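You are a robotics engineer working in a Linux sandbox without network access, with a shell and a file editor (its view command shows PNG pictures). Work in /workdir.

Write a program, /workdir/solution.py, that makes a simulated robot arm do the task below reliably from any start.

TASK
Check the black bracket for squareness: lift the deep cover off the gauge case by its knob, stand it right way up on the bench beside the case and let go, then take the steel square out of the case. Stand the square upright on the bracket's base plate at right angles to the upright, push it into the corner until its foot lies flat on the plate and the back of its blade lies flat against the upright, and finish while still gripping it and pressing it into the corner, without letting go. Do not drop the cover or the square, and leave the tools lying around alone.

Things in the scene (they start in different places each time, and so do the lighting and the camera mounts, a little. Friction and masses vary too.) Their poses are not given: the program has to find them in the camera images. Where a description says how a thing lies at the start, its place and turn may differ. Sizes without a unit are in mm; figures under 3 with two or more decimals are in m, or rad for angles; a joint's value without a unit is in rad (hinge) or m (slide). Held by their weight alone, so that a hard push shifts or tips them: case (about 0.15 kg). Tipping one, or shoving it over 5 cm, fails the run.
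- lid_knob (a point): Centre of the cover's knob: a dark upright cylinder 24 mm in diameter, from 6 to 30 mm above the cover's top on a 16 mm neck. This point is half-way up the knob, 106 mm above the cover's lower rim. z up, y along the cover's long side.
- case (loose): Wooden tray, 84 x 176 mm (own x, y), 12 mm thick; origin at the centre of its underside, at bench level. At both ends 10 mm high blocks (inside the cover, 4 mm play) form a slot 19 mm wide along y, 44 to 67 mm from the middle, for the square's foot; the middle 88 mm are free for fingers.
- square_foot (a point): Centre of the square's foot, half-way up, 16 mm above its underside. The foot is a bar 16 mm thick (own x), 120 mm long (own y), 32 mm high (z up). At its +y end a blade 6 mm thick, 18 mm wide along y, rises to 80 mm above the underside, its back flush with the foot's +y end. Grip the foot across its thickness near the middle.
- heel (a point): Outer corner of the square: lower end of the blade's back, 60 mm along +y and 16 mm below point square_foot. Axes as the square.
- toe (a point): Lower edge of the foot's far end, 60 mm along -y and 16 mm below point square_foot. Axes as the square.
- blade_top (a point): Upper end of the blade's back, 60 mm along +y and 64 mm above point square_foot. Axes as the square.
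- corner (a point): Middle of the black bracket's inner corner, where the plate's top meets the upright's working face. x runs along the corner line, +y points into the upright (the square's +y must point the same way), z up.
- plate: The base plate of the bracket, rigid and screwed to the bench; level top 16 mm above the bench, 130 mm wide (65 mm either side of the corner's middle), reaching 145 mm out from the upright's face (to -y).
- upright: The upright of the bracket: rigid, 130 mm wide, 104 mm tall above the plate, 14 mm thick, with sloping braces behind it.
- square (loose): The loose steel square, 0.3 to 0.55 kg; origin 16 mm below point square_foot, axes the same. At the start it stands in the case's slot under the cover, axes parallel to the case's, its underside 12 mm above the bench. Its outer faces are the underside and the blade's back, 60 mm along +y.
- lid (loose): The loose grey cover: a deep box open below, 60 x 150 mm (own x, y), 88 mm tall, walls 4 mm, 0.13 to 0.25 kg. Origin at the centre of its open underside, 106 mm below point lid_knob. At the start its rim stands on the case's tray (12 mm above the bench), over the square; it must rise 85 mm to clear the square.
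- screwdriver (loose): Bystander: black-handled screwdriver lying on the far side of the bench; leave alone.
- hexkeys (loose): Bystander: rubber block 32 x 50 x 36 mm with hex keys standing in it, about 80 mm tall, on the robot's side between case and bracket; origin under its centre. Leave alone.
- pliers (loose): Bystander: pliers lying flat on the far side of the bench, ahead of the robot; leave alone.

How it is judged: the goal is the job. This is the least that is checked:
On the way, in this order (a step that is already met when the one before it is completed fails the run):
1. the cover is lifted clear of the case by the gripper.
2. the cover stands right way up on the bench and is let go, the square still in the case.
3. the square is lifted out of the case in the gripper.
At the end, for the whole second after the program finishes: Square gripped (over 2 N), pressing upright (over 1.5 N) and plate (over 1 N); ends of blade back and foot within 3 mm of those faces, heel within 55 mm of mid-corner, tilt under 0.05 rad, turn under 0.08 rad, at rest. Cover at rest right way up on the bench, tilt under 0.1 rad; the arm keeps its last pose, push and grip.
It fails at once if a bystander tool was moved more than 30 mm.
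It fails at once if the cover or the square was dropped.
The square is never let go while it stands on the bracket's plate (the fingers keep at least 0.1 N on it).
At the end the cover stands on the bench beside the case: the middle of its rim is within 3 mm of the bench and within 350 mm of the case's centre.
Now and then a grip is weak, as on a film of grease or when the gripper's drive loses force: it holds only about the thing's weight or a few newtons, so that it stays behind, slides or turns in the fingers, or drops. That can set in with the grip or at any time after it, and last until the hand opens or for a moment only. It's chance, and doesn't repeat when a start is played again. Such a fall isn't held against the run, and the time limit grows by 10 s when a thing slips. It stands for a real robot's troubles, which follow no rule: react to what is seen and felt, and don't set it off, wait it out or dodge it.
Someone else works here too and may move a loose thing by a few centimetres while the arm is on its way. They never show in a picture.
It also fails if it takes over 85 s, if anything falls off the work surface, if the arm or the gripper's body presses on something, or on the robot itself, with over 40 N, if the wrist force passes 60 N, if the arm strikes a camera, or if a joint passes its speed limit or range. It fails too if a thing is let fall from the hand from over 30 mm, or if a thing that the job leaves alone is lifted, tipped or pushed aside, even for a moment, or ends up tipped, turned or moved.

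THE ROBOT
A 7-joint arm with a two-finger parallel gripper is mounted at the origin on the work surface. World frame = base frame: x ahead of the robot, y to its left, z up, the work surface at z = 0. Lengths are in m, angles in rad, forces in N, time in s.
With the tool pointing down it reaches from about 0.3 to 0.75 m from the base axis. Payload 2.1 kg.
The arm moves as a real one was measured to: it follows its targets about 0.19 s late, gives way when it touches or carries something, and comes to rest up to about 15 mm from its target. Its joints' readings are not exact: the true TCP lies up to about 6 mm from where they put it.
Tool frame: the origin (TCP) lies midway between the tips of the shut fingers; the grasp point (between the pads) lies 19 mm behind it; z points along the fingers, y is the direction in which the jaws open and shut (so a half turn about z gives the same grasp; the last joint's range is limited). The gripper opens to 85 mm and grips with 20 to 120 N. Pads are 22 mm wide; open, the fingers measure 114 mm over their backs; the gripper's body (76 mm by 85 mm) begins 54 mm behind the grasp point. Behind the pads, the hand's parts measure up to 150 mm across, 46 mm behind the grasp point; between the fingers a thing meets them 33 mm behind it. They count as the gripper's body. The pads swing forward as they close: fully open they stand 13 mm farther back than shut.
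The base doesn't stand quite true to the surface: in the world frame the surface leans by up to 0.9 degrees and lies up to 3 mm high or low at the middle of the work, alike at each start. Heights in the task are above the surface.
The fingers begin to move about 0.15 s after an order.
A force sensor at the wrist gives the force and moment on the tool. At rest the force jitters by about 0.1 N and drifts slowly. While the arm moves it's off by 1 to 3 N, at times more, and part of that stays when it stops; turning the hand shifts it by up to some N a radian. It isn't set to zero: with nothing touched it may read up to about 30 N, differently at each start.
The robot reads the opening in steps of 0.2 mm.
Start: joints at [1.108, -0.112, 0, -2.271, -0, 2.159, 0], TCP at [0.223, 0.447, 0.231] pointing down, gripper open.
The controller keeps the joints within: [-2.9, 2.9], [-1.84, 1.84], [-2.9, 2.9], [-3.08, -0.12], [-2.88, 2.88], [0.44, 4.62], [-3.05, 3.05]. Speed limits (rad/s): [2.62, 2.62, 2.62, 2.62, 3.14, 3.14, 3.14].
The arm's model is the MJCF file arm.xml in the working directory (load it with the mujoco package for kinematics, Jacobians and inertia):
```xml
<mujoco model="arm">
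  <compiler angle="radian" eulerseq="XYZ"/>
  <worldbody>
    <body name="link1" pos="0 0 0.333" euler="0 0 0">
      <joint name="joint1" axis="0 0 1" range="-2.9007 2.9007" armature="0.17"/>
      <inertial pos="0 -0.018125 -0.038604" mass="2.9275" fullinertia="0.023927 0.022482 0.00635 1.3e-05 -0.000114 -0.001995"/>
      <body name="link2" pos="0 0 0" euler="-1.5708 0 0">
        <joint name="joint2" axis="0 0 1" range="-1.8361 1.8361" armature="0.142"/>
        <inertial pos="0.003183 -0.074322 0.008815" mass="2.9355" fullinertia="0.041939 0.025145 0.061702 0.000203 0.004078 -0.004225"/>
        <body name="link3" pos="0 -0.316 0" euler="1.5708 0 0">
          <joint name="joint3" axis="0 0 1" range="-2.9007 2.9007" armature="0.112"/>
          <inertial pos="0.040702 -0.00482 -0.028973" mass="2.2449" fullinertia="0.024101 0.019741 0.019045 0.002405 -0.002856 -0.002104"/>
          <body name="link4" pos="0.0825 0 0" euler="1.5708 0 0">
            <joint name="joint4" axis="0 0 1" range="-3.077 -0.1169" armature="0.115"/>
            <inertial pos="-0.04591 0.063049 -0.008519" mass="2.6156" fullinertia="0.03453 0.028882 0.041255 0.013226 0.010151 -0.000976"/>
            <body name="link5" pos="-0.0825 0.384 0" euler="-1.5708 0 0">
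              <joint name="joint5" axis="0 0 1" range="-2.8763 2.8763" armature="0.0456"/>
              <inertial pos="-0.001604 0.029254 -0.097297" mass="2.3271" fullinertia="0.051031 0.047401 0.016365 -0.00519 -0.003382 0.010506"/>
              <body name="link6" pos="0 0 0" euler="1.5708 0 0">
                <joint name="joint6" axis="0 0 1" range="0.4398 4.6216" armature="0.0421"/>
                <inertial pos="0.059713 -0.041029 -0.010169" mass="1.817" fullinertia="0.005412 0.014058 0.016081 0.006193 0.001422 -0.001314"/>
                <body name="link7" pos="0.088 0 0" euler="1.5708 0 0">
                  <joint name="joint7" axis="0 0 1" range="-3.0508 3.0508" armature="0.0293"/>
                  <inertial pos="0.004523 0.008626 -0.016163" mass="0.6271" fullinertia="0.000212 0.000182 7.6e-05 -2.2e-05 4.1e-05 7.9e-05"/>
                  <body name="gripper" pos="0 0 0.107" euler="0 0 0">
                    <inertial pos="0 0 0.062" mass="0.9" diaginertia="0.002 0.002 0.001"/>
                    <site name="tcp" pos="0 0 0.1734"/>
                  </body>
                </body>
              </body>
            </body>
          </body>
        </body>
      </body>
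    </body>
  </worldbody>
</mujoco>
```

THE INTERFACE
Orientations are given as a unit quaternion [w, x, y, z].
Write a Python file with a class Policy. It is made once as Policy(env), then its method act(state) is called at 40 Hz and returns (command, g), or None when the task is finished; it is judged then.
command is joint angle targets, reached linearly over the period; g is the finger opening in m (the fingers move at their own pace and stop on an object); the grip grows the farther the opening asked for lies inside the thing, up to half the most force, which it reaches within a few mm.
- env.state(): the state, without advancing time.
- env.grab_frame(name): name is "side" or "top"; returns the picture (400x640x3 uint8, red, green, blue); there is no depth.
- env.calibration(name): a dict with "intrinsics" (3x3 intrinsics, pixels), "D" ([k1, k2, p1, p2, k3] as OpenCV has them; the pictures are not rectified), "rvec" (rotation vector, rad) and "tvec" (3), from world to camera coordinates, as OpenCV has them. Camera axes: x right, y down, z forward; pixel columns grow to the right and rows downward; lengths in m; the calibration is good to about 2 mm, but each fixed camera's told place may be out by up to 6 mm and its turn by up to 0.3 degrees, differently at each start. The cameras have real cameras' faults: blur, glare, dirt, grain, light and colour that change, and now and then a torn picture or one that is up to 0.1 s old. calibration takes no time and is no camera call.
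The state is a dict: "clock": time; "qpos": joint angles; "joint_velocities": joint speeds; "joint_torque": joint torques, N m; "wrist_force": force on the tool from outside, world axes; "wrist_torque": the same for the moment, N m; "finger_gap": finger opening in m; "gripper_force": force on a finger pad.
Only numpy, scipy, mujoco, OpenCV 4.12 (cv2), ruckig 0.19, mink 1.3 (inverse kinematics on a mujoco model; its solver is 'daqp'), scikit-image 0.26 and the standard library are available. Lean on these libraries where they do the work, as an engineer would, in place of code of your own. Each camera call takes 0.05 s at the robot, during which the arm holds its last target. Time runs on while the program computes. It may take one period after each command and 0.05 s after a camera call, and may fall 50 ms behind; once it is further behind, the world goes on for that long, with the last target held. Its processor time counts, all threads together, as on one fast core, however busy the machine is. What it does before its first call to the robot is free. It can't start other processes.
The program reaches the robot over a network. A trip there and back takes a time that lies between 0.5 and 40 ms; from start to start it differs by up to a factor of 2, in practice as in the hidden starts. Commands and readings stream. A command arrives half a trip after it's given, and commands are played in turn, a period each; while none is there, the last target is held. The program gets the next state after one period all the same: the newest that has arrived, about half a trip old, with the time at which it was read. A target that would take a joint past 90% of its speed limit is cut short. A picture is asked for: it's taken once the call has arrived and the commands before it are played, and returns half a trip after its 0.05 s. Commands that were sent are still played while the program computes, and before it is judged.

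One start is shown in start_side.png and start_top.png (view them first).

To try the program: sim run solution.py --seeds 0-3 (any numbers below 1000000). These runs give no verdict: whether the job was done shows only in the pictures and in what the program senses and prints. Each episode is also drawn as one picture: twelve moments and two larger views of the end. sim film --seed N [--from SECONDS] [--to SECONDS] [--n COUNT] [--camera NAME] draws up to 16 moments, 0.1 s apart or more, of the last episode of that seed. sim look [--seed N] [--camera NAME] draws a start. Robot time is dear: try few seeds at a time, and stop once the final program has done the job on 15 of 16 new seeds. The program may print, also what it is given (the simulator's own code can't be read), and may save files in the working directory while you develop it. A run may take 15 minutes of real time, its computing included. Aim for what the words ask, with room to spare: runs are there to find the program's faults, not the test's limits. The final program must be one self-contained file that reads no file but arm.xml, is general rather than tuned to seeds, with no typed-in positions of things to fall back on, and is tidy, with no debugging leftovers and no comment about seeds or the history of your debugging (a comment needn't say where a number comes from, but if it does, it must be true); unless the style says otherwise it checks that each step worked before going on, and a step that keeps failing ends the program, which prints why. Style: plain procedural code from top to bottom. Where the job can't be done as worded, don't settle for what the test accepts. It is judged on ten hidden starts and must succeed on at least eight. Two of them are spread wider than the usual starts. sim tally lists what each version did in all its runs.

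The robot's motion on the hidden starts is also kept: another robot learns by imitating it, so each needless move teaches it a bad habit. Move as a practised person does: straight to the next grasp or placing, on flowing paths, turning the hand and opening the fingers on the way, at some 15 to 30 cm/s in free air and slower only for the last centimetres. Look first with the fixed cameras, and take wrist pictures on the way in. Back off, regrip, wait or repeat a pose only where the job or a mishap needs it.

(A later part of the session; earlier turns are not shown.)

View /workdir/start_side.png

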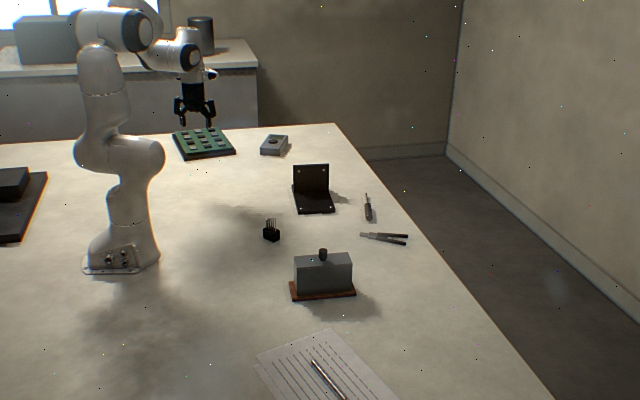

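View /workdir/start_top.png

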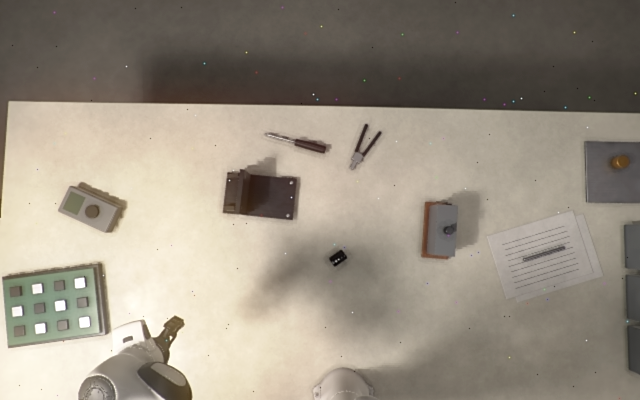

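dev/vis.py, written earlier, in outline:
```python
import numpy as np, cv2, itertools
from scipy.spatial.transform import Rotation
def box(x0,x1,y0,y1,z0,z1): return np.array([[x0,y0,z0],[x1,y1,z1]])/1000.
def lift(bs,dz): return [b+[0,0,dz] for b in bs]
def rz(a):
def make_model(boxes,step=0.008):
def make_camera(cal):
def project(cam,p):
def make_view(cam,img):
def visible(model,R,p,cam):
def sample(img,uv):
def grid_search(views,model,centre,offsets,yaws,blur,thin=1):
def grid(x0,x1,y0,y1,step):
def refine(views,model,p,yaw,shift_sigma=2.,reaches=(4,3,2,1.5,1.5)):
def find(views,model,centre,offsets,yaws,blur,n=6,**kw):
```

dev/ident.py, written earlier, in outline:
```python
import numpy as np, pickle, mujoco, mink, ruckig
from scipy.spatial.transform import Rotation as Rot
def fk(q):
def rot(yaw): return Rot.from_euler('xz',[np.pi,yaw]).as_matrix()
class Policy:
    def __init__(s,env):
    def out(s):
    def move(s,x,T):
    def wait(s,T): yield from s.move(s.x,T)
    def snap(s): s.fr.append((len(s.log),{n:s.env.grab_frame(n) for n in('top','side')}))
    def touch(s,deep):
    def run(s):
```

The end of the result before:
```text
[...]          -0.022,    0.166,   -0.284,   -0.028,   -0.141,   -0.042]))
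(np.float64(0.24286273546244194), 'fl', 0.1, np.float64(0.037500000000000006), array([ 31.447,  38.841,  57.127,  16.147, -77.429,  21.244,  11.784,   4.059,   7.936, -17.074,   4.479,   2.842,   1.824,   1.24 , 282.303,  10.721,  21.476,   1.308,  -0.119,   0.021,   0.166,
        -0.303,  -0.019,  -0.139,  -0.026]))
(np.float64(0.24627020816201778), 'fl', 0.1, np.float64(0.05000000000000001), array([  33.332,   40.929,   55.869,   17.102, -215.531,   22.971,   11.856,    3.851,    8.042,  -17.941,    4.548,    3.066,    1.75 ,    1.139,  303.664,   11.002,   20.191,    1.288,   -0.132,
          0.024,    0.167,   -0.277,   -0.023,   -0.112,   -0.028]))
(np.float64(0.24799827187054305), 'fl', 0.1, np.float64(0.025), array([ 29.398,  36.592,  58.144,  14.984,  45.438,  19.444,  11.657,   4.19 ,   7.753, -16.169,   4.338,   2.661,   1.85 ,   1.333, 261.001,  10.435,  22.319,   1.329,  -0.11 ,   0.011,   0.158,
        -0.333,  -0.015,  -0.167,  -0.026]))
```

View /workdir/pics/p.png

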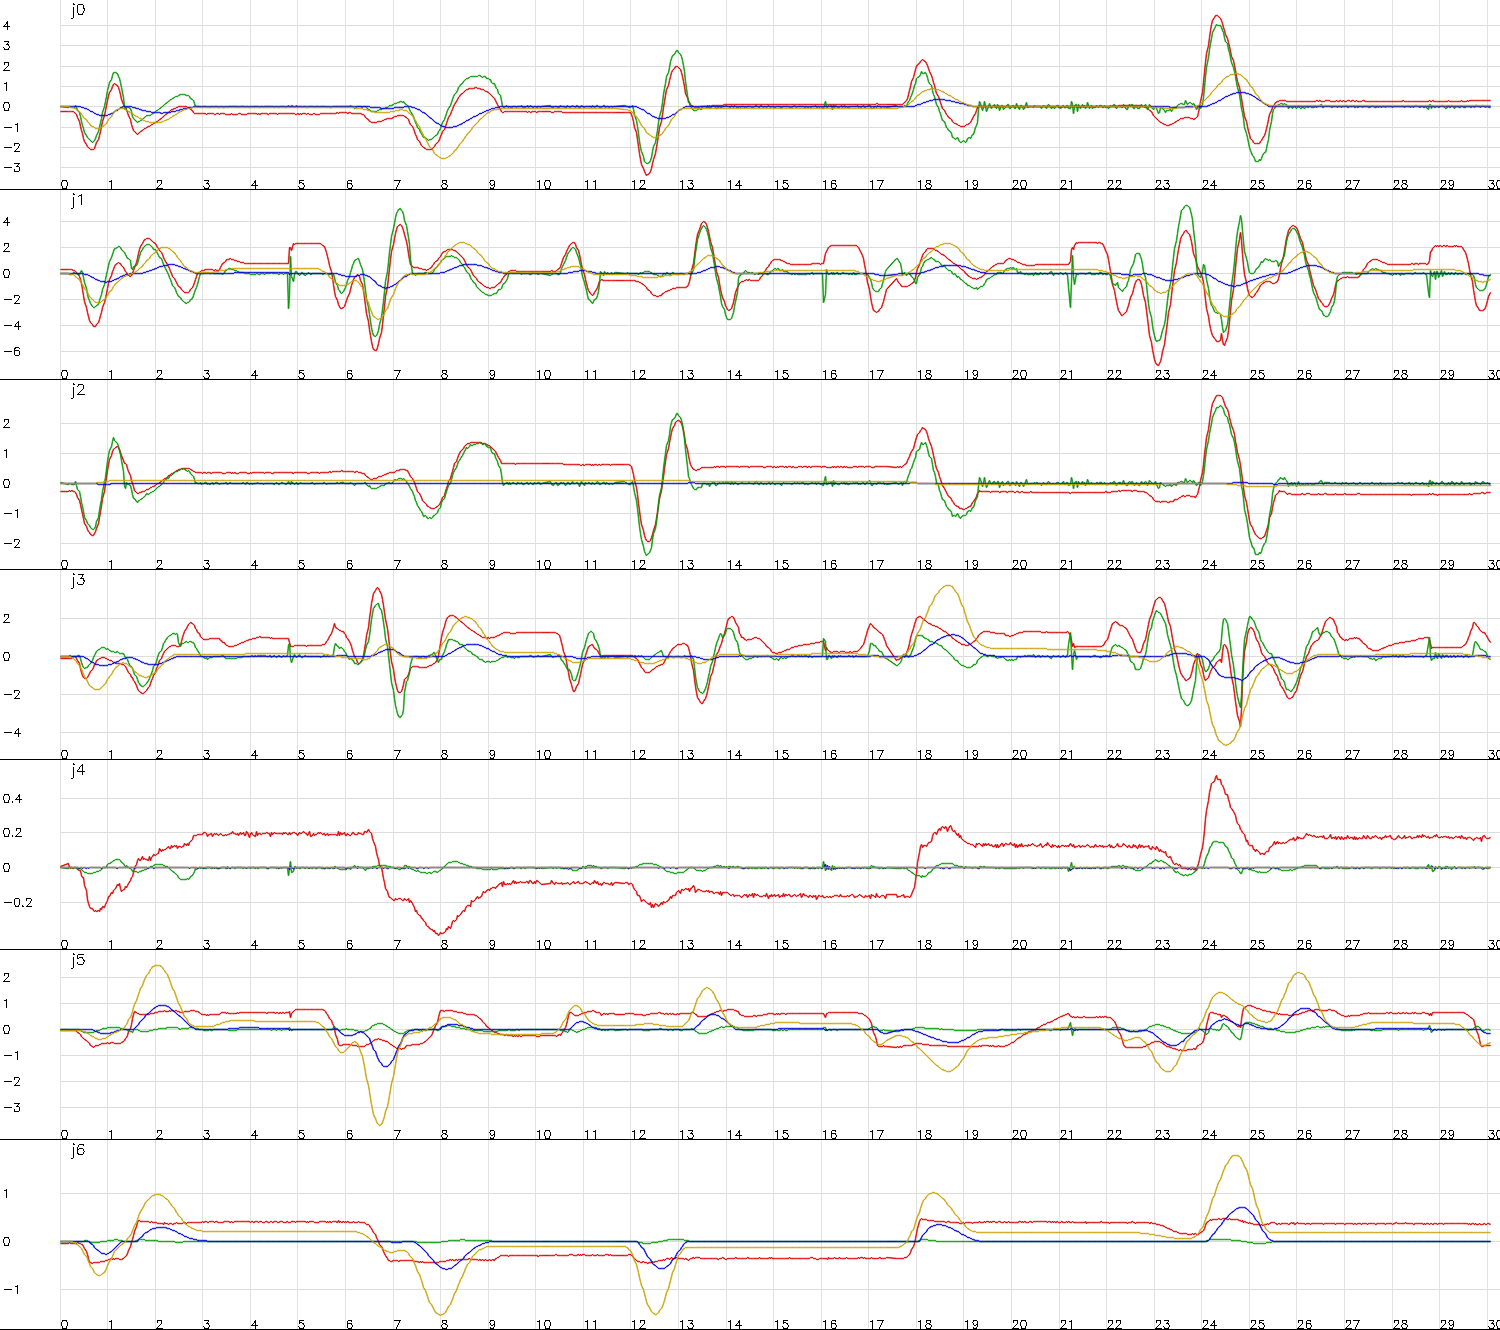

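```bash
cd /workdir; cat >> dev/a2.py <<'E'
    Kq=np.diag([40,30,50,25,35,25,10.]); Dq=np.diag([4,6,5,5,3,2,1.])
    K=Kq+400*JJ+15*JR; Dm=Dq+37*JJ+2*JR
    eff=q+np.linalg.solve(K,(tau-G+mv(Dm,v))[...,None])[...,0]
    cd=np.array([np.interp(t-.1,tt,cc[:,i]) for i in range(7)]).T
    vc=np.gradient(cd,t,axis=0)
    plot(t,[(f'j{j}',np.c_[(cd-eff)[:,j],.05*vc[:,j]]) for j in range(7)])
    ok=(t<22.5)|(t>27); res=[]
    for T in (.001,.02,.04,.06,.08,.1,.13):
      al=.001/T; cf=lfilter([al],[1,al-1],cc-cc[0],axis=0)+cc[0]
      for dl in np.arange(.025,.22,.0125):
        e=np.array([np.interp(t-dl,tt,cf[:,i]) for i in range(7)]).T-q
        X=np.stack([e@Kq,mv(JJ,e),mv(JR,e),-v@Dq,-mv(JJ,v),-mv(JR,v)],-1)
        X=np.concatenate([X,np.ones_like(v)[:,:,None]*np.eye(7)],-1)[ok].reshape(-1,13); y=(tau-G)[ok].ravel()
        b=np.linalg.lstsq(X,y,rcond=None)[0]; res.append((np.std(X@b-y),T,dl,b))
    print()
    for r in sorted(res,key=lambda r:r[0])[:5]: print(r)
    for j in (0,1,3,5,6):
        m=free&(np.abs(v[:,j])>.01); X=np.c_[np.sign(v[:,j]),v[:,j],np.ones(len(t))][m]
        print(j,np.linalg.lstsq(X,(tau-G-Ma)[m,j],rcond=None)[0])
E
python dev/a2.py | tail -11
```

View /workdir/pics/p.png

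```text

(np.float64(0.13989497094047867), 0.04, np.float64(0.08750000000000002), array([  0.95 , 373.61 ,  16.008,   1.167,  35.628,   2.089,   0.119,   0.205,   0.071,   0.127,  -0.007,   0.024,  -0.048]))
(np.float64(0.1400854263501314), 0.001, np.float64(0.12500000000000003), array([  0.952, 381.809,  16.085,   1.188,  37.359,   2.128,   0.116,   0.207,   0.069,   0.124,  -0.007,   0.023,  -0.049]))
(np.float64(0.14060085946596898), 0.02, np.float64(0.10000000000000003), array([  0.917, 364.308,  15.973,   1.163,  37.298,   2.23 ,   0.121,   0.214,   0.078,   0.136,  -0.006,   0.028,  -0.046]))
(np.float64(0.1418734107127678), 0.06, np.float64(0.07500000000000001), array([  0.976, 375.452,  15.895,   1.152,  32.994,   1.932,   0.117,   0.195,   0.067,   0.123,  -0.007,   0.023,  -0.051]))
(np.float64(0.14533047050355047), 0.08, np.float64(0.06250000000000001), array([  0.995, 369.724,  15.596,   1.121,  29.611,   1.758,   0.114,   0.187,   0.062,   0.122,  -0.007,   0.025,  -0.052]))
0 [ 0.665 -0.24   0.023]
1 [ 1.149 -0.231 -0.477]
3 [0.809 0.108 0.269]
5 [0.616 0.021 0.   ]
6 [ 0.398  0.02  -0.003]
```

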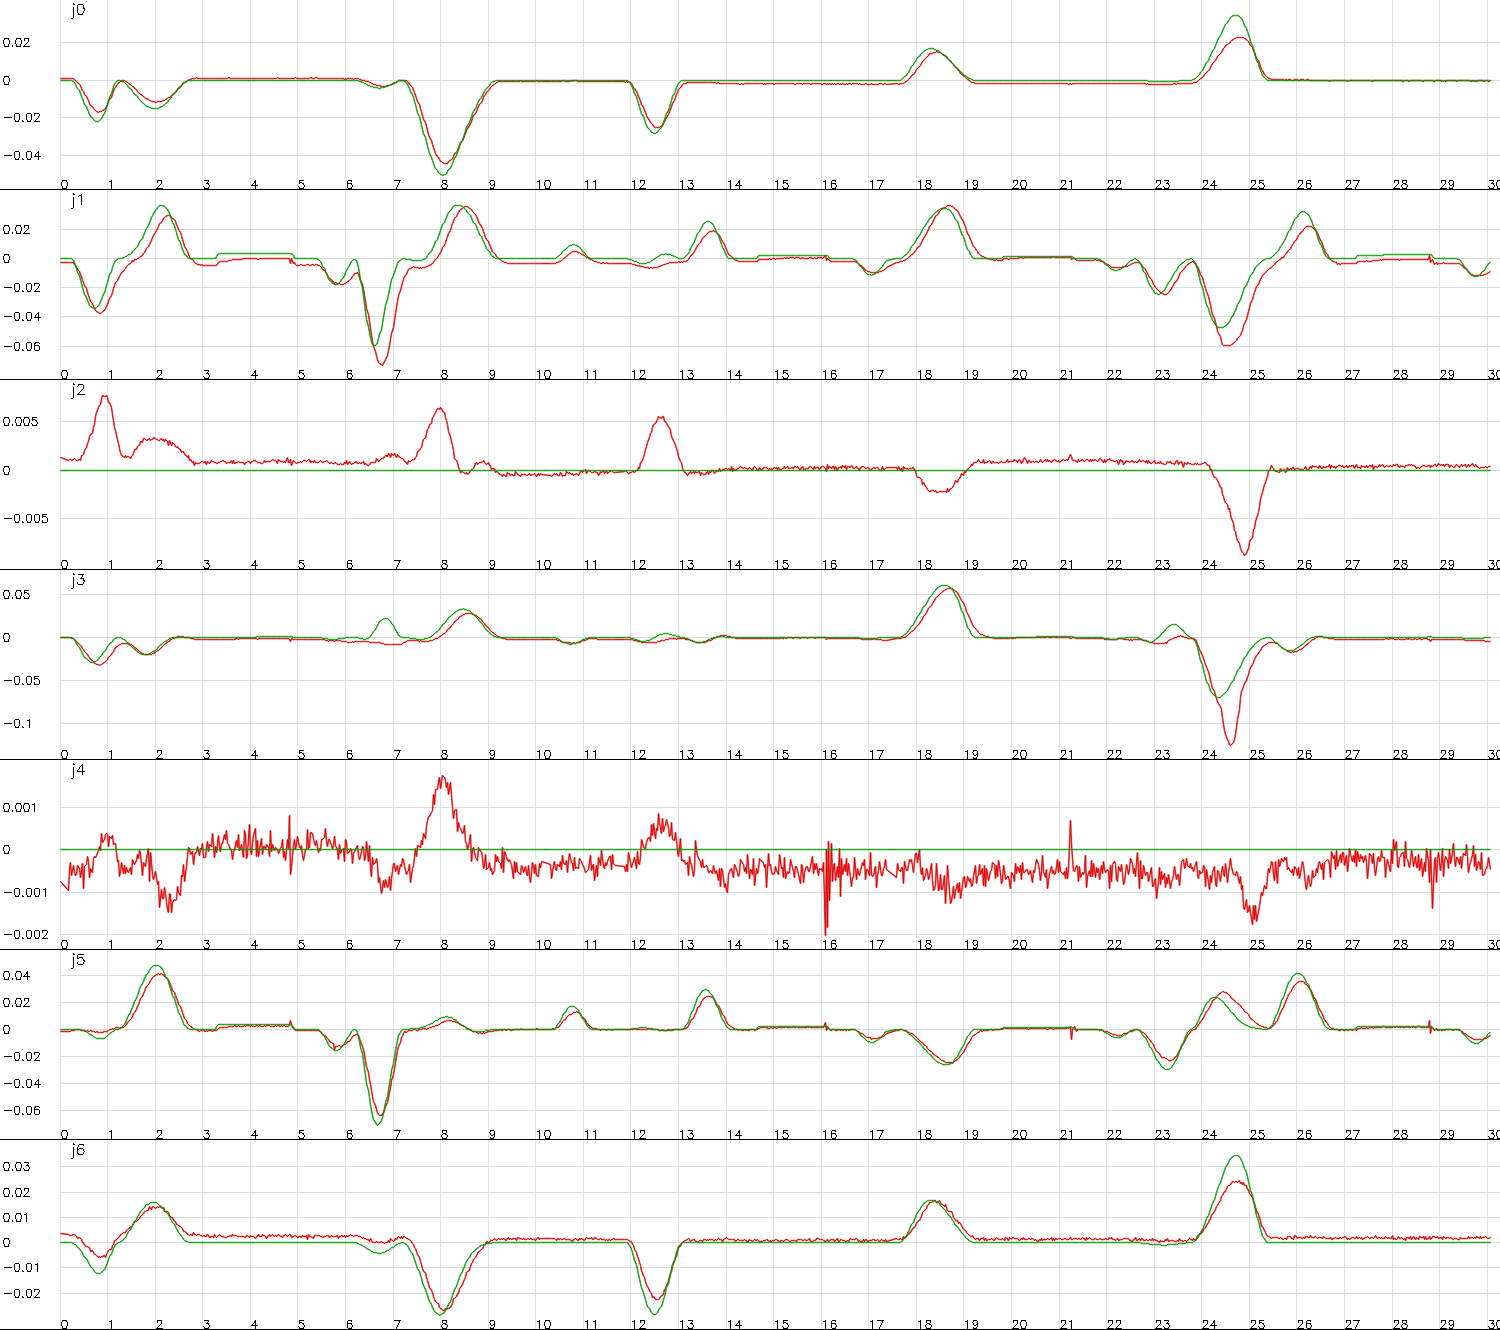

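```bash
cd /workdir; cat > dev/t2.py <<'E'
import sys,pickle,time; sys.path.insert(0,'dev')
from vis import *
np.set_printoptions(precision=3,suppress=True,linewidth=200)
BR=lambda L:make_model([box(-65,65,-145,L,0,16),box(-65,65,0,14,16,120)])
Ls=range(66,88,2); S=[]
for s in range(0,20,2):
    d=pickle.load(open(f'data/s{s}.pkl','rb'))
    cams=[make_camera(d['cal'][n]) for n in('top','side')]
    views=[make_view(c,d['fr'][n][0]) for c,n in zip(cams,('top','side'))]
    p,yaw,*_=find(views,BR(76),np.array([.55,0,0]),grid(-.25,.25,-.48,.48,.012),np.arange(-np.pi,np.pi,.16),2.)[0]
    S.append([refine(views,BR(L),p,yaw)[3][0] for L in Ls])
print(list(Ls)); print(np.mean(S,0))
E
OPENBLAS_NUM_THREADS=1 python dev/t2.py; MUJOCO_GL=osmesa python -c "
import mujoco; m=mujoco.MjModel.from_xml_path('/workdir/arm.xml'); r=mujoco.Renderer(m); print('osmesa ok')" 2>&1 | tail -1;MUJOCO_GL=egl python -c "
import mujoco; m=mujoco.MjModel.from_xml_path('/workdir/arm.xml'); r=mujoco.Renderer(m); print('egl ok')" 2>&1 | tail -1; python -c "import mujoco;print(mujoco.__version__)"
```

```text
[66, 68, 70, 72, 74, 76, 78, 80, 82, 84, 86]
[0.642 0.681 0.713 0.727 0.733 0.734 0.727 0.713 0.696 0.68  0.667]
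AttributeError: 'NoneType' object has no attribute 'glGetError'
AttributeError: 'NoneType' object has no attribute 'eglQueryString'
3.10.0
```

```bash
cd /workdir; cat > dev/a4.py <<'E'
import sys,pickle; sys.path.insert(0,'dev')
from ident import *
np.set_printoptions(precision=3,suppress=True,linewidth=200)
for k in (7362659,7001556):
    d=pickle.load(open(f'data/id{k}.pkl','rb')); L=d['log']; A=lambda k:np.array([l[k] for l in L])
    F=A('wrist_force');T=A('wrist_torque');tag=A('tag')
    for i in range(1,len(L)):
        if tag[i]=='down' and tag[i-1]=='pre': i0=i
        if tag[i]=='up' and tag[i-1]=='hold':
            f=F[i-6:i].mean(0)-F[i0-6:i0].mean(0); t=T[i-6:i].mean(0)-T[i0-6:i0].mean(0); print(f,t,-t[1]/f[0],t[0]/f[1], F[i0-6:i0].mean(0)-F[0],T[i0-6:i0].mean(0)-T[0],T[i-10:i].std(0))
E
python dev/a4.py
```

```text
[-4.138 -3.44  11.172] [-0.808  1.177  0.002] 0.2843425040752617 0.2347612742870071 [ 0.207  0.562 -0.034] [ 0.13  -0.146  0.206] [0.007 0.006 0.006]
[-1.619  0.659  4.546] [ 0.169  0.475 -0.004] 0.2932235617873927 0.2558740009328742 [0.399 0.092 0.131] [ 0.123 -0.314  0.154] [0.029 0.039 0.004]
[-1.317  0.419  3.167] [0.171 0.383 0.033] 0.2907883454818548 0.40881209165290217 [ 0.43  -0.002  0.158] [ 0.137 -0.293  0.152] [0.031 0.02  0.004]
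[-2.899  0.099  6.49 ] [-0.059  0.833  0.003] 0.28735977324968925 -0.5971203681732183 [ 0.477 -0.089  0.26 ] [ 0.13  -0.301  0.158] [0.027 0.006 0.004]
[-3.982 -2.621 11.14 ] [-0.82   1.182  0.007] 0.296883573719536 0.3127503012530793 [ 0.229 -0.268  0.226] [ 0.035 -0.146 -0.079] [0.007 0.006 0.004]
[-4.644  2.692 13.733] [ 0.799  1.343 -0.002] 0.2891419436713156 0.29663567786584283 [ 0.167 -0.264  0.478] [-0.07  -0.261 -0.166] [0.003 0.006 0.003]
[-2.982  0.756  7.764] [0.301 0.739 0.004] 0.24766897117439715 0.39813044926289115 [ 0.427 -0.049  0.258] [-0.047 -0.224 -0.163] [0.005 0.007 0.004]
[-3.047 -0.139  7.013] [-0.065  0.831  0.009] 0.27262355371006725 0.4699664130692737 [ 0.187 -0.216  0.335] [-0.038 -0.273 -0.166] [0.006 0.004 0.006]
```

```bash
cd /workdir; cat > solution.py <<'E'
"""Uncover a steel square and press it into the corner of a bracket.

Things are found by fitting box models to the edges in the two fixed cameras.
Every function that moves the arm is a generator that yields one command per
period; do_job, at the bottom, is the job from start to finish.
A hand pose is [x, y, z, yaw, pitch] of the TCP; pitch is about the jaws' axis.
"""
import itertools
from collections import deque
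from types import SimpleNamespace

import cv2
import mink
import mujoco
import numpy as np
import ruckig
from scipy.spatial.transform import Rotation

cv2.setNumThreads(1)

# ---------------------------------------------------------------- the things

TRAY_TOP = 0.012
PLATE_TOP = 0.016
KNOB_TOP = 0.118            # above the cover's rim
KNOB_GRIP = 0.095           # TCP above the cover's rim when it is held
FOOT_GRIP = 0.008           # TCP above the square's underside when it is held
HEEL = 0.060                # from the middle of the foot to the blade's back
BENCH = 0.002               # where the joint readings put the bench
LID_WEIGHT, SQUARE_WEIGHT = 1.9, 4.2


def make_model(boxes, spacing=0.008):
    """Points along the edges of boxes given as (x0, x1, y0, y1, z0, z1) in mm."""
    boxes = np.reshape(boxes, (-1, 3, 2)) / 1000
    points, tangents = [], []
    for box, axis in itertools.product(boxes, range(3)):
        count = max(1, round(np.ptp(box[axis]) / spacing))
        spans = list(box)
        spans[axis] = box[axis, 0] + np.ptp(box[axis]) * (np.arange(count) + 0.5) / count
        points += itertools.product(*spans)
        tangents += [np.eye(3)[axis]] * (4 * count)
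    return SimpleNamespace(boxes=boxes, points=np.array(points), tangents=np.array(tangents))


def raised(boxes, height):
    return [np.add(box, (0, 0, 0, 0, height, height)) for box in boxes]


TRAY_BOXES = [(-42, 42, -88, 88, 0, 12)]
LID_BOXES = [(-30, 30, -75, 75, 0, 88), (-10.5, 10.5, -10.5, 10.5, 94, 118)]
SQUARE_BOXES = [(-8, 8, -60, 60, 0, 32), (-3, 3, 42, 60, 32, 80)]
LID = make_model(LID_BOXES)
SQUARE = make_model(SQUARE_BOXES, 0.005)
SHUT_CASE = make_model(TRAY_BOXES + raised(LID_BOXES, 12))
OPEN_CASE = make_model(TRAY_BOXES + raised(SQUARE_BOXES, 12), 0.005)
BRACKET = make_model([(-65, 65, -145, 75, 0, 16), (-65, 65, 0, 14, 16, 120)])


class JobFailed(Exception):
    pass


def turn(yaw):
    c, s = np.cos(yaw), np.sin(yaw)
    return np.array([[c, -s, 0], [s, c, 0], [0, 0, 1]])


def nearest_angle(angle, to, period=2 * np.pi):
    return angle + period * np.round((to - angle) / period)


# -------------------------------------------------------------------- seeing

def make_camera(calibration):
    matrix = np.array(calibration["intrinsics"])
    rotation = cv2.Rodrigues(np.array(calibration["rvec"]))[0]
    offset = np.array(calibration["tvec"])
    maps = cv2.initUndistortRectifyMap(matrix, np.array(calibration["D"]), None, matrix,
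                                       (640, 400), cv2.CV_32FC1)
    return SimpleNamespace(linear=matrix @ rotation, offset=matrix @ offset, maps=maps,
                           eye=-rotation.T @ offset, focal=matrix[0, 0])


def project(camera, points):
    rays = points @ camera.linear.T + camera.offset
    return rays[..., :2] / rays[..., 2:]


def sample(image, pixels):
    return cv2.remap(image, pixels.astype(np.float32), None, cv2.INTER_LINEAR)


def make_view(camera, frame, arm):
    """Edge maps of a picture, blank where the arm (a chain of balls) is in the way.

    tensor is the colour structure tensor; field is the edges' direction as a
    doubled-angle vector, of length near 1 on any clear edge.
    """
    image = cv2.remap(frame, *camera.maps, cv2.INTER_LINEAR, borderMode=cv2.BORDER_REPLICATE)
    tone = cv2.GaussianBlur(np.sqrt(image.astype(np.float32) + 8), (0, 0), 0.6)
    gx, gy = cv2.Sobel(tone, -1, 1, 0, scale=0.125), cv2.Sobel(tone, -1, 0, 1, scale=0.125)
    xx, yy, xy = (cv2.transform(product, np.ones((1, 3))) for product in (gx * gx, gy * gy, gx * gy))
    floor = 0.04 + 4 * float(np.median((xx + yy)[::4, ::4]))
    clear = np.ones(xx.shape, np.float32)
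    for *centre, radius in arm:
        size = camera.focal * radius / np.linalg.norm(centre - camera.eye)
        cv2.circle(clear, project(camera, np.array(centre)).astype(int).tolist(), int(size), 0, -1)
    scale = clear / (xx + yy + floor)
    return SimpleNamespace(camera=camera, image=image, clear=clear, floor=floor,
                           tensor=cv2.merge([xx * clear, yy * clear, xy * clear]),
                           field=cv2.merge([(xx - yy) * scale, 2 * xy * scale]))


def visible_edges(model, camera, place, yaw):
    """The model's unhidden edge points: world place, pixel, normal in the picture, weight."""
    rotation = turn(yaw)
    rays = rotation.T @ (camera.eye - place) - model.points + 1e-9
    near = (model.boxes[:, None, :, 0] + 2e-4 - model.points) / rays
    far = (model.boxes[:, None, :, 1] - 2e-4 - model.points) / rays
    hidden = np.maximum(near, far).min(2) > np.minimum(near, far).max(2).clip(0)
    shown = ~hidden.any(0)
    points = model.points[shown] @ rotation.T + place
    pixels = project(camera, points)
    along = project(camera, points + 1e-3 * model.tangents[shown] @ rotation.T) - pixels
    length = np.linalg.norm(along, axis=1) + 1e-12
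    return points, pixels, along[:, ::-1] * (-1, 1) / length[:, None], length / length.max()


def edge_template(normals, weights):
    """Weights that turn samples of a view's field into the sum of their agreement."""
    nx, ny = normals.T
    return (np.c_[nx * nx - ny * ny, 2 * nx * ny] * weights[:, None]).ravel().astype(np.float32)


def disc(radius, step):
    """Level offsets on a grid, within a radius."""
    ticks = step * np.arange(-(radius // step), radius // step + 1)
    offsets = np.array(list(itertools.product(ticks, ticks, [0])))
    return offsets[np.linalg.norm(offsets, axis=1) <= radius]


def score_grid(views, model, centre, offsets, yaws, blur):
    """Edge agreement of the model at every yaw (rows) and offset (columns)."""
    scores = np.zeros((len(yaws), len(offsets)))
    for view in views:
        camera = view.camera
        field = cv2.GaussianBlur(view.field, (0, 0), blur)
        moves = (offsets @ camera.linear.T).astype(np.float32)
        for row, yaw in zip(scores, yaws):
            points, _, normals, weights = (a[::3] for a in visible_edges(model, camera, centre, yaw))
            rays = (points @ camera.linear.T + camera.offset).astype(np.float32)
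            u, v, depth = (moves[:, None, i] + rays[:, i] for i in range(3))
            found = cv2.remap(field, u / depth, v / depth, cv2.INTER_NEAREST)
            row += found.reshape(len(offsets), -1) @ edge_template(normals, weights / weights.sum())
    return scores


def edge_offsets(view, pixels, normals, reach):
    """Distance along each normal to the likeliest edge, and that edge's clarity."""
    steps = np.arange(-reach - 0.5, reach + 0.51, 0.5)
    tensor = sample(view.tensor, pixels[:, None] + steps[:, None] * normals[:, None])
    xx, yy, xy = np.moveaxis(tensor, 2, 0)
    nx, ny = normals[:, :1], normals[:, 1:]
    across = (xx * nx * nx + yy * ny * ny + 2 * xy * nx * ny).clip(0)
    clarity = (2 * across - xx - yy).clip(0) / (xx + yy + view.floor)
    slope = np.sqrt(across)
    peaks = (slope[:, 1:-1] >= slope[:, :-2]) & (slope[:, 1:-1] > slope[:, 2:])
    merit = peaks * clarity[:, 1:-1] * np.exp(-0.5 * (steps[1:-1] / reach) ** 2)
    rows, best = np.arange(len(pixels)), merit.argmax(1)
    a, b, c = (slope[rows, best + i] for i in range(3))
    fraction = np.clip((a - c) / np.minimum(a - 2 * b + c, -1e-9), -1, 1)
    return steps[best + 1] + 0.25 * fraction, merit[rows, best]


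def refine(views, model, place, yaw, slack):
    """Robust fit of x, y and yaw; each picture may be off by some `slack` pixels."""
    place, shifts = place.copy(), np.zeros((len(views), 2))
    if slack > 1:
        trials = disc(3 * slack, 1.0)[:, :2]
        for view, shift in zip(views, shifts):
            _, pixels, normals, weights = visible_edges(model, view.camera, place, yaw)
            found = sample(view.field, pixels + trials[:, None]).reshape(len(trials), -1)
            shift += trials[np.argmax(found @ edge_template(normals, weights))]
    for reach in (3, 2, 1.5, 1.5):
        stiffness = np.diag(np.r_[100, 100, 1, np.full(shifts.size, slack ** -2)])
        pull = np.r_[0, 0, 0, -shifts.ravel() / slack ** 2]
        agreement = seen = 0
        for i, view in enumerate(views):
            points, pixels, normals, weights = visible_edges(model, view.camera, place, yaw)
            jacobian = np.zeros((len(points), len(pull)))
            for j, way in enumerate((*np.eye(3)[:2], np.cross((0, 0, 1), points - place))):
                moved = project(view.camera, points + 1e-4 * way) - pixels
                jacobian[:, j] = (moved * normals).sum(1) / 1e-4
            jacobian[:, 3 + 2 * i:5 + 2 * i] = normals
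            pixels = pixels + shifts[i]
            errors, clarity = edge_offsets(view, pixels, normals, reach)
            trust = 0.1 * weights * clarity / (1 + (2.5 * errors / reach) ** 2)
            stiffness += jacobian.T @ (trust[:, None] * jacobian)
            pull += jacobian.T @ (trust * errors)
            agreement += sample(view.field, pixels[None]).ravel() @ edge_template(normals, weights)
            seen += weights @ sample(view.clear, pixels[None])[0].clip(0.3)
        change = np.linalg.solve(stiffness, pull)
        place[:2] += change[:2]
        yaw += change[2]
        shifts += change[3:].reshape(-1, 2)
    return SimpleNamespace(place=place, yaw=yaw, shifts=shifts, score=agreement / seen)


def find(views, model, centre, radius, yaws, slack=0.3, tries=2):
    """The model's best fit within a radius of a place, at that place's height."""
    step = 0.012 if radius > 0.1 else 0.005
    offsets = disc(radius, step)
    scores = score_grid(views, model, centre, offsets, yaws, blur=170 * step)
    fits = []
    for _ in range(tries):
        i, j = np.unravel_index(scores.argmax(), scores.shape)
        fits.append(refine(views, model, centre + offsets[j], yaws[i], slack))
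        close = np.linalg.norm(offsets - offsets[j], axis=1) < 1.5 * step
        scores[np.ix_(abs(yaws - yaws[i]) < 0.25, close)] = -np.inf
    return max(fits, key=lambda fit: fit.score)


def find_near(views, model, last, radius=0.06):
    return find(views, model, last.place, radius, last.yaw + np.arange(-0.3, 0.31, 0.1))


# -------------------------------------------------------------------- moving

PERIOD = 0.025
DELAY = 0.135               # from a command until the readings show it acting
FAST, CAREFUL, CREEP = 0.28, 0.10, 0.03
SENSOR_TO_TCP = 0.28

# The arm acts as springs and dampers at the joints and at the flange, plus dry friction.
JOINT_SPRING = np.diag([40, 30, 50, 25, 35, 25, 10])
JOINT_DAMPER = np.diag([4, 6, 5, 5, 3, 2, 1])
FLANGE_SPRING = np.diag([400, 400, 400, 15, 15, 15])
FLANGE_DAMPER = np.diag([37, 37, 37, 2, 2, 2])
JOINT_FRICTION = np.array([0.55, 0.95, 0.5, 0.8, 0.3, 0.58, 0.37])


def make_robot(env):
    model = mujoco.MjModel.from_xml_path("arm.xml")
    robot = SimpleNamespace(
        env=env, model=model, data=mujoco.MjData(model), state=env.state(),
        cameras={name: make_camera(env.calibration(name)) for name in ("top", "side")},
        ik=mink.Configuration(model), limits=[mink.ConfigurationLimit(model, 0.5, 0.05)],
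        reach=mink.FrameTask("tcp", "site", 1.0, 0.3),
        posture=mink.PostureTask(model, [0, 0, 0.005, 0, 0, 0, 0]),
        planner=ruckig.Ruckig(5, PERIOD), plan=ruckig.InputParameter(5), out=ruckig.OutputParameter(5),
        arrived=True, opening=0.085, push=np.zeros(6), trim=np.zeros(7), servo=True,
        history=deque(maxlen=20), wrenches=deque(maxlen=20))
    robot.posture.set_target(robot.state["qpos"])
    robot.ik.update(robot.state["qpos"])
    robot.plan.max_acceleration = [0.9, 0.9, 0.9, 4.0, 2.0]
    robot.plan.max_jerk = [5.0, 5.0, 5.0, 20.0, 12.0]
    stay_here(robot)
    return robot


def hand_rotation(pose):
    return Rotation.from_euler("xyz", [np.pi, pose[4], pose[3]]).as_matrix()


def hand_pose(robot):
    """The hand's pose by the joint readings."""
    q = robot.state["qpos"]
    robot.data.qpos[:] = q
    mujoco.mj_kinematics(robot.model, robot.data)
    _, pitch, yaw = Rotation.from_matrix(robot.data.site_xmat[0].reshape(3, 3)).as_euler("xyz")
    return np.r_[robot.data.site_xpos[0], nearest_angle(yaw, q[0] + q[2] - q[6]), pitch]


def planned_pose(robot):
    return np.array(robot.plan.current_position)


def solve_joints(robot, pose):
    rotation = mink.SO3.from_matrix(hand_rotation(pose))
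    robot.reach.set_target(mink.SE3.from_rotation_and_translation(rotation, pose[:3]))
    for _ in range(2):
        change = mink.solve_ik(robot.ik, [robot.reach, robot.posture], 1.0, "daqp", 1e-6,
                               limits=robot.limits)
        robot.ik.integrate_inplace(change, 1.0)
    return robot.ik.q


def stay_here(robot):
    """Drop the planned motion and hold the pose that the hand really has."""
    pose = hand_pose(robot)
    robot.plan.current_position = robot.plan.target_position = pose
    robot.plan.current_velocity = robot.plan.current_acceleration = np.zeros(5)
    robot.joints, robot.speeds = solve_joints(robot, pose), np.zeros(7)
    robot.history.clear()
    robot.history.append((robot.state["clock"], *robot.joints))
    robot.arrived = True


def aim(robot, pose, speed=FAST, together=True):
    """Head for a pose from the present motion; `together` makes all axes arrive at once."""
    way = abs(pose[:3] - planned_pose(robot)[:3]) + 1e-9
    share = (way / np.linalg.norm(way)).clip(0.3) if together else np.ones(3)
    robot.plan.max_velocity = np.r_[speed * share, 1.3, 0.6]
    robot.plan.target_position = pose
    robot.plan.synchronization = ruckig.Synchronization.Phase if together else ruckig.Synchronization.No
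    robot.arrived = False


def tick(robot, lead=0.0):
    """One period: advance the plan and command the joint targets that make the arm follow it."""
    model, data, clock = robot.model, robot.data, robot.state["clock"]
    periods = round((clock - robot.history[-1][0]) / PERIOD) if abs(robot.speeds).max() > 0.01 else 1
    periods = int(np.clip(periods, 1, 5))
    for _ in range(periods):
        if not robot.arrived:
            robot.arrived = robot.planner.update(robot.plan, robot.out) == ruckig.Result.Finished
            robot.out.pass_to_input(robot.plan)
    joints = solve_joints(robot, planned_pose(robot))
    speeds = (joints - robot.joints) / (periods * PERIOD)
    accelerations = ((speeds - robot.speeds) / (periods * PERIOD)).clip(-5, 5)
    robot.joints, robot.speeds = joints, speeds

    robot.history.append((clock, *joints))
    times, *past = np.transpose(robot.history)
    error = [np.interp(clock - DELAY, times, joint) for joint in past] - robot.state["qpos"]
    if robot.servo:
        robot.trim = (robot.trim + 2.0 * PERIOD * error.clip(-0.02, 0.02)).clip(-0.04, 0.04)

    data.qpos[:] = joints
    mujoco.mj_forward(model, data)
    flange, tcp, inertia = np.zeros((6, 7)), np.zeros((6, 7)), np.zeros(7)
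    mujoco.mj_jacBody(model, data, flange[:3], flange[3:], model.body("gripper").id)
    mujoco.mj_jacSite(model, data, tcp[:3], tcp[3:], 0)
    mujoco.mj_mulM(model, data, inertia, accelerations)
    torque = (inertia + (JOINT_DAMPER + flange.T @ FLANGE_DAMPER @ flange) @ speeds
              + JOINT_FRICTION * np.tanh(speeds / 0.015) + tcp.T @ robot.push)
    stretch = np.linalg.solve(JOINT_SPRING + flange.T @ FLANGE_SPRING @ flange, torque)
    command = joints + lead * speeds + stretch + robot.trim + 0.5 * robot.servo * error
    robot.state = yield command.clip(*model.jnt_range.T), robot.opening
    robot.wrenches.append(np.r_[robot.state["wrist_force"], robot.state["wrist_torque"]])


def wait(robot, seconds):
    for _ in range(round(seconds / PERIOD)):
        yield from tick(robot)


def move(robot, pose, speed=FAST, blend=0.0, together=True, stop_if=None):
    """Go to a pose, or to within `blend` of it so that the next move rounds the corner.

    Returns False if stop_if() came true on the way.
    """
    aim(robot, pose, speed, together)
    while not robot.arrived and np.linalg.norm(pose[:3] - planned_pose(robot)[:3]) >= blend:
        yield from tick(robot)
        if stop_if and stop_if():
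            return False
    return True


def wrench(robot, count=3):
    return np.mean(list(robot.wrenches)[-count:], axis=0)


def arm_balls(robot):
    """Balls (x, y, z, radius) that cover the arm from the elbow to the fingers."""
    tcp = hand_pose(robot)[:3]
    names = ("link4", "link5", "link7", "gripper")
    places = [robot.data.body(name).xpos for name in names] + [tcp]
    chain = np.c_[places, (0.09, 0.10, 0.06, 0.055, 0.02)]
    return np.vstack([np.linspace(a, b, 6) for a, b in zip(chain, chain[1:])])


def look(robot, *names):
    """Take pictures; the target is set ahead so that a moving arm coasts on meanwhile."""
    views = []
    for name in names:
        yield from tick(robot, lead=0.04)
        frame = robot.env.grab_frame(name)
        robot.state = robot.env.state()
        views.append(make_view(robot.cameras[name], frame, arm_balls(robot)))
    return views


def close_fingers(robot, width):
    """Shut the fingers; True if they stop on something of this width."""
    robot.opening = 0.0
    gaps = deque(maxlen=4)
    for count in range(60):
        yield from tick(robot)
        gaps.append(robot.state["finger_gap"])
        if count > 10 and np.ptp(gaps) < 0.0005:
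            break
    return abs(gaps[-1] - width) < 0.005


def open_fingers(robot, opening):
    robot.opening, robot.push = opening, np.zeros(6)
    for _ in range(40):
        yield from tick(robot)
        if robot.state["finger_gap"] > opening - 0.012:
            break


def up(height):
    return np.array([0, 0, height, 0, 0])


def pose_over(place, yaw, height):
    return np.array([place[0], place[1], BENCH + height, yaw, 0])


def jaws_across(thing):
    """Hand yaw that puts the jaws across a thing's long side, with the wrist least turned."""
    return nearest_angle(thing.yaw + np.pi / 2, np.arctan2(thing.place[1], thing.place[0]), np.pi)


# ------------------------------------------------------------------- the job

def survey(robot):
    views = yield from look(robot, "top", "side")
    middle = np.array([0.45, 0, 0])
    case = find(views, SHUT_CASE, middle, 0.5, np.arange(0, np.pi, 0.16), 1.5, 4)
    bracket = find(views, BRACKET, middle, 0.55, np.arange(-np.pi, np.pi, 0.16), 1.5, 8)
    for view, (du, dv) in zip(views, case.shifts):
        shift = np.array([[1, 0, du], [0, 1, dv], [0, 0, 1]])
        view.camera.linear, view.camera.offset = shift @ view.camera.linear, shift @ view.camera.offset
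    return case, bracket, views[0]


def show(robot, what, fit):
    print(f"{robot.state['clock']:.2f} {what} {fit.place.round(4)} {fit.yaw:.3f} score {fit.score:.2f}")


def reach_for(robot, model, thing, clear, grip):
    over = pose_over(thing.place, jaws_across(thing), clear)
    yield from move(robot, over, blend=0.06)
    views = yield from look(robot, "side")
    thing = find_near(views, model, thing)
    show(robot, "near", thing)
    over = pose_over(thing.place, jaws_across(thing), clear)
    yield from move(robot, over, blend=0.012)
    yield from move(robot, pose_over(thing.place, over[3], grip), CAREFUL, together=False)
    views = yield from look(robot, "side")
    show(robot, "at", find_near(views, model, thing))
    print("  err", (hand_pose(robot) - planned_pose(robot)).round(4))
    return thing


def lower_until_touch(robot, floor, force=3.5):
    rest = wrench(robot, 6)
    pose = np.array(robot.plan.target_position)
    pose[2] = floor
    free = yield from move(robot, pose, CREEP, together=False,
                           stop_if=lambda: wrench(robot, 2)[2] - rest[2] > force)
    stay_here(robot)
    return not free


def do_job(robot):
    case, bracket, top = yield from survey(robot)
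    show(robot, "case", case)
    show(robot, "bracket", bracket)
    robot.opening = 0.06
    case = yield from reach_for(robot, SHUT_CASE, case, TRAY_TOP + KNOB_TOP + 0.025, TRAY_TOP + KNOB_GRIP)
    print("gripped", (yield from close_fingers(robot, 0.024)), robot.state["finger_gap"])
    robot.push[2] = LID_WEIGHT
    held = planned_pose(robot)
    spot = case.place + (0, -0.15, 0)
    yield from move(robot, held + up(0.115), blend=0.02)
    yield from move(robot, pose_over(spot, held[3], KNOB_GRIP + 0.11), blend=0.04)
    yield from move(robot, pose_over(spot, held[3], KNOB_GRIP + 0.008), blend=0.012, together=False)
    print("touch", (yield from lower_until_touch(robot, KNOB_GRIP - 0.02)), hand_pose(robot).round(4))
    robot.opening = 0.05
    views = yield from look(robot, "top", "side")
    fits = [find_near(views, OPEN_CASE, SimpleNamespace(place=case.place, yaw=case.yaw + a)) for a in (0, np.pi)]
    for fit in fits:
        show(robot, "square", fit)
    show(robot, "lid", find_near(views, LID, SimpleNamespace(place=spot, yaw=case.yaw)))
    square = max(fits, key=lambda fit: fit.score)
    yield from open_fingers(robot, 0.05)
    yield from move(robot, planned_pose(robot) + up(0.05), blend=0.02)
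    square = yield from reach_for(robot, OPEN_CASE, square, 0.13, TRAY_TOP + FOOT_GRIP)
    print("gripped", (yield from close_fingers(robot, 0.016)), robot.state["finger_gap"])
    robot.push[2] = SQUARE_WEIGHT
    held = planned_pose(robot)
    inward = turn(bracket.yaw)[:, 1]
    stand = bracket.place - (HEEL + 0.02) * inward
    yaw = nearest_angle(held[3] + bracket.yaw - square.yaw, np.arctan2(stand[1], stand[0]))
    yield from move(robot, held + up(0.07), blend=0.04)
    yield from move(robot, pose_over(stand, yaw, FOOT_GRIP + 0.07), blend=0.03)
    yield from move(robot, pose_over(stand, yaw, FOOT_GRIP + PLATE_TOP + 0.008), CAREFUL, blend=0.008, together=False)
    rest = wrench(robot, 6)
    print("touch", (yield from lower_until_touch(robot, FOOT_GRIP)), hand_pose(robot).round(4))
    robot.push[2] -= 4
    goal = planned_pose(robot) + np.r_[0.045 * inward, 0, 0]
    free = yield from move(robot, goal, CREEP, stop_if=lambda: (rest - wrench(robot, 2))[:3] @ inward > 7)
    stay_here(robot)
    print("wall", not free, (hand_pose(robot)[:3] - bracket.place) @ turn(bracket.yaw))
    robot.servo = False
    want = 10 * inward - (0, 0, 10)
    for i in range(80):
        felt = wrench(robot) - rest
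        force = -felt[:3]
        lever = hand_rotation(hand_pose(robot))[:, 2] * (SENSOR_TO_TCP - 0.02)
        moment = -(felt[3:] - np.cross(lever, felt[:3]))
        robot.push[:3] += 2.5 * PERIOD * (want - force).clip(-6, 6)
        robot.push[3:] -= 2.5 * PERIOD * moment.clip(-0.6, 0.6) * 0
        yield from tick(robot)
        if i % 10 == 9:
            T = turn(bracket.yaw)
            print((force @ T).round(1), (moment @ T).round(2), ((hand_pose(robot)[:3] - bracket.place) @ T).round(4), hand_pose(robot)[4].round(4))


class Policy:
    def __init__(self, env):
        self.job = do_job(make_robot(env))
        self.started = False

    def act(self, state):
        try:
            command = self.job.send(state if self.started else None)
        except StopIteration:
            return None
        except JobFailed as reason:
            print("Giving up:", reason)
            return None
        self.started = True
        return command
E
cat > dev/tail.py <<'E'


import pickle as _pk, time as _time
_P=Policy
class _Env:
    def __init__(s,env,o): s.e=env; s.o=o
    def state(s): return s.e.state()
    def calibration(s,n): return s.e.calibration(n)
    def grab_frame(s,n):
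        f=s.e.grab_frame(n); s.o.fr.append((n,s.e.state(),f)); return f
_mk=make_robot
def make_robot(env):
    global _R; _R=_mk(env); return _R
class Policy(_P):
    def __init__(s,env):
        s.fr=[]; s.log=[]; s.env=env; super().__init__(_Env(env,s))
    def save(s):
        cal={n:s.env.calibration(n) for n in('side','top')}
        k=int(abs(cal['top']['tvec'][0])*1e8)
        _pk.dump(dict(log=s.log,fr=s.fr,cal=cal),open(f'/workdir/data/run{k}.pkl','wb')); print('saved',k)
    def act(s,st):
        try: c=super().act(st)
        except BaseException: s.save(); raise
        if c is None: s.save()
        else: s.log.append(dict(st,cmd=c[0],g=c[1],x=planned_pose(_R),push=_R.push.copy(),trim=_R.trim.copy(),qref=_R.joints.copy()))
        return c
E
cat > dev/go.sh <<'E'
#!/bin/bash
# usage: go.sh seeds [extra tail]
cd /workdir; cat solution.py dev/tail.py $2 > dev/logged.py
sim run dev/logged.py --seeds $1 > /tmp/o.txt; cat /tmp/o.txt
python - <<'P'
import re,os
for blk in re.split(r'(?m)^(?=seed \d+:)',open('/tmp/o.txt').read()):
    m=re.match(r'seed (\d+):.*?saved (\d+)',blk,re.S)
    if m: os.rename(f'data/run{m[2]}.pkl',f'data/r{m[1]}.pkl')
P
E
chmod +x dev/go.sh
cat > dev/fake.py <<'E'
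import sys,pickle,time; sys.path.insert(0,'.')
import numpy as np, solution as S
d=pickle.load(open('data/s15.pkl','rb'))
class Env:
    st=dict(d['state'])
    def state(s): return dict(s.st)
    def calibration(s,n): return d['cal'][n]
    def grab_frame(s,n): s.st['clock']+=.07; return d['fr'][n][0]
e=Env(); p=S.Policy(e); T=[]
while True:
    t=time.process_time(); c=p.act(e.state()); T.append(time.process_time()-t)
    if c is None: break
    e.st['clock']+=.025; e.st['qpos']=e.st['qpos']+.15*(c[0]-e.st['qpos']); e.st['finger_gap']=max(c[1],.02)
print(np.median(T),np.sort(T)[-12:])
E
OPENBLAS_NUM_THREADS=1 python dev/fake.py
```

```text
0.19 case [ 0.4772 -0.2214  0.    ] 1.450 score 0.76
0.19 bracket [0.5303 0.2228 0.    ] -0.319 score 0.79
2.88 near [ 0.477  -0.2223  0.    ] 1.433 score 0.76
3.88 at [ 0.4768 -0.2234  0.    ] 1.421 score 0.77
  err [ 0.      0.0026  0.0069  0.0066 -0.0014]
gripped True 0.02
touch False [ 4.769e-01 -3.720e-01  7.970e-02 -1.378e-01  1.000e-04]
7.97 square [ 0.4757 -0.2197  0.    ] 1.448 score 0.44
7.97 square [ 0.476  -0.2198  0.    ] 4.591 score 0.48
7.97 lid [ 0.4465 -0.3308  0.    ] 1.379 score 0.12
9.09 near [ 0.4941 -0.2294  0.    ] 4.357 score 0.41
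10.89 at [ 0.4732 -0.2254  0.    ] 4.494 score 0.45
  err [-0.0006  0.0003  0.0074  0.0039  0.0023]
gripped True 0.02
touch False [ 5.0510e-01  1.4640e-01  1.3000e-02  1.2493e+00 -7.0000e-04]
wall False [-0.00069303 -0.03979456  0.01394205]
[ 0. -0.  0.] [0. 0. 0.] [-0.0025 -0.0386  0.0137] -0.015
[ 0. -0.  0.] [0. 0. 0.] [-0.003  -0.0311  0.0104] -0.0256
[ 0. -0.  0.] [0. 0. 0.] [-0.0033 -0.0224  0.0065] -0.0362
[ 0. -0.  0.] [0. 0. 0.] [-0.0039 -0.0135  0.0025] -0.0468
[ 0. -0.  0.] [0. 0. 0.] [-0.0046 -0.0046 -0.0016] -0.0576
[ 0. -0.  0.] [0. 0. 0.] [-0.0054  0.0043 -0.0058] -0.0684
[ 0. -0.  0.] [0. 0. 0.] [-0.0065  0.0131 -0.0099] -0.0794
[ 0. -0.  0.] [0. 0. 0.] [-0.0077  0.0219 -0.0141] -0.0905
0.0006899860000000313 [0.00171583 0.00206631 0.002171   0.00230167 0.01216256 0.02831444
 0.02911305 0.03075405 0.03281854 0.03582411 0.09565655 0.96240702]
```

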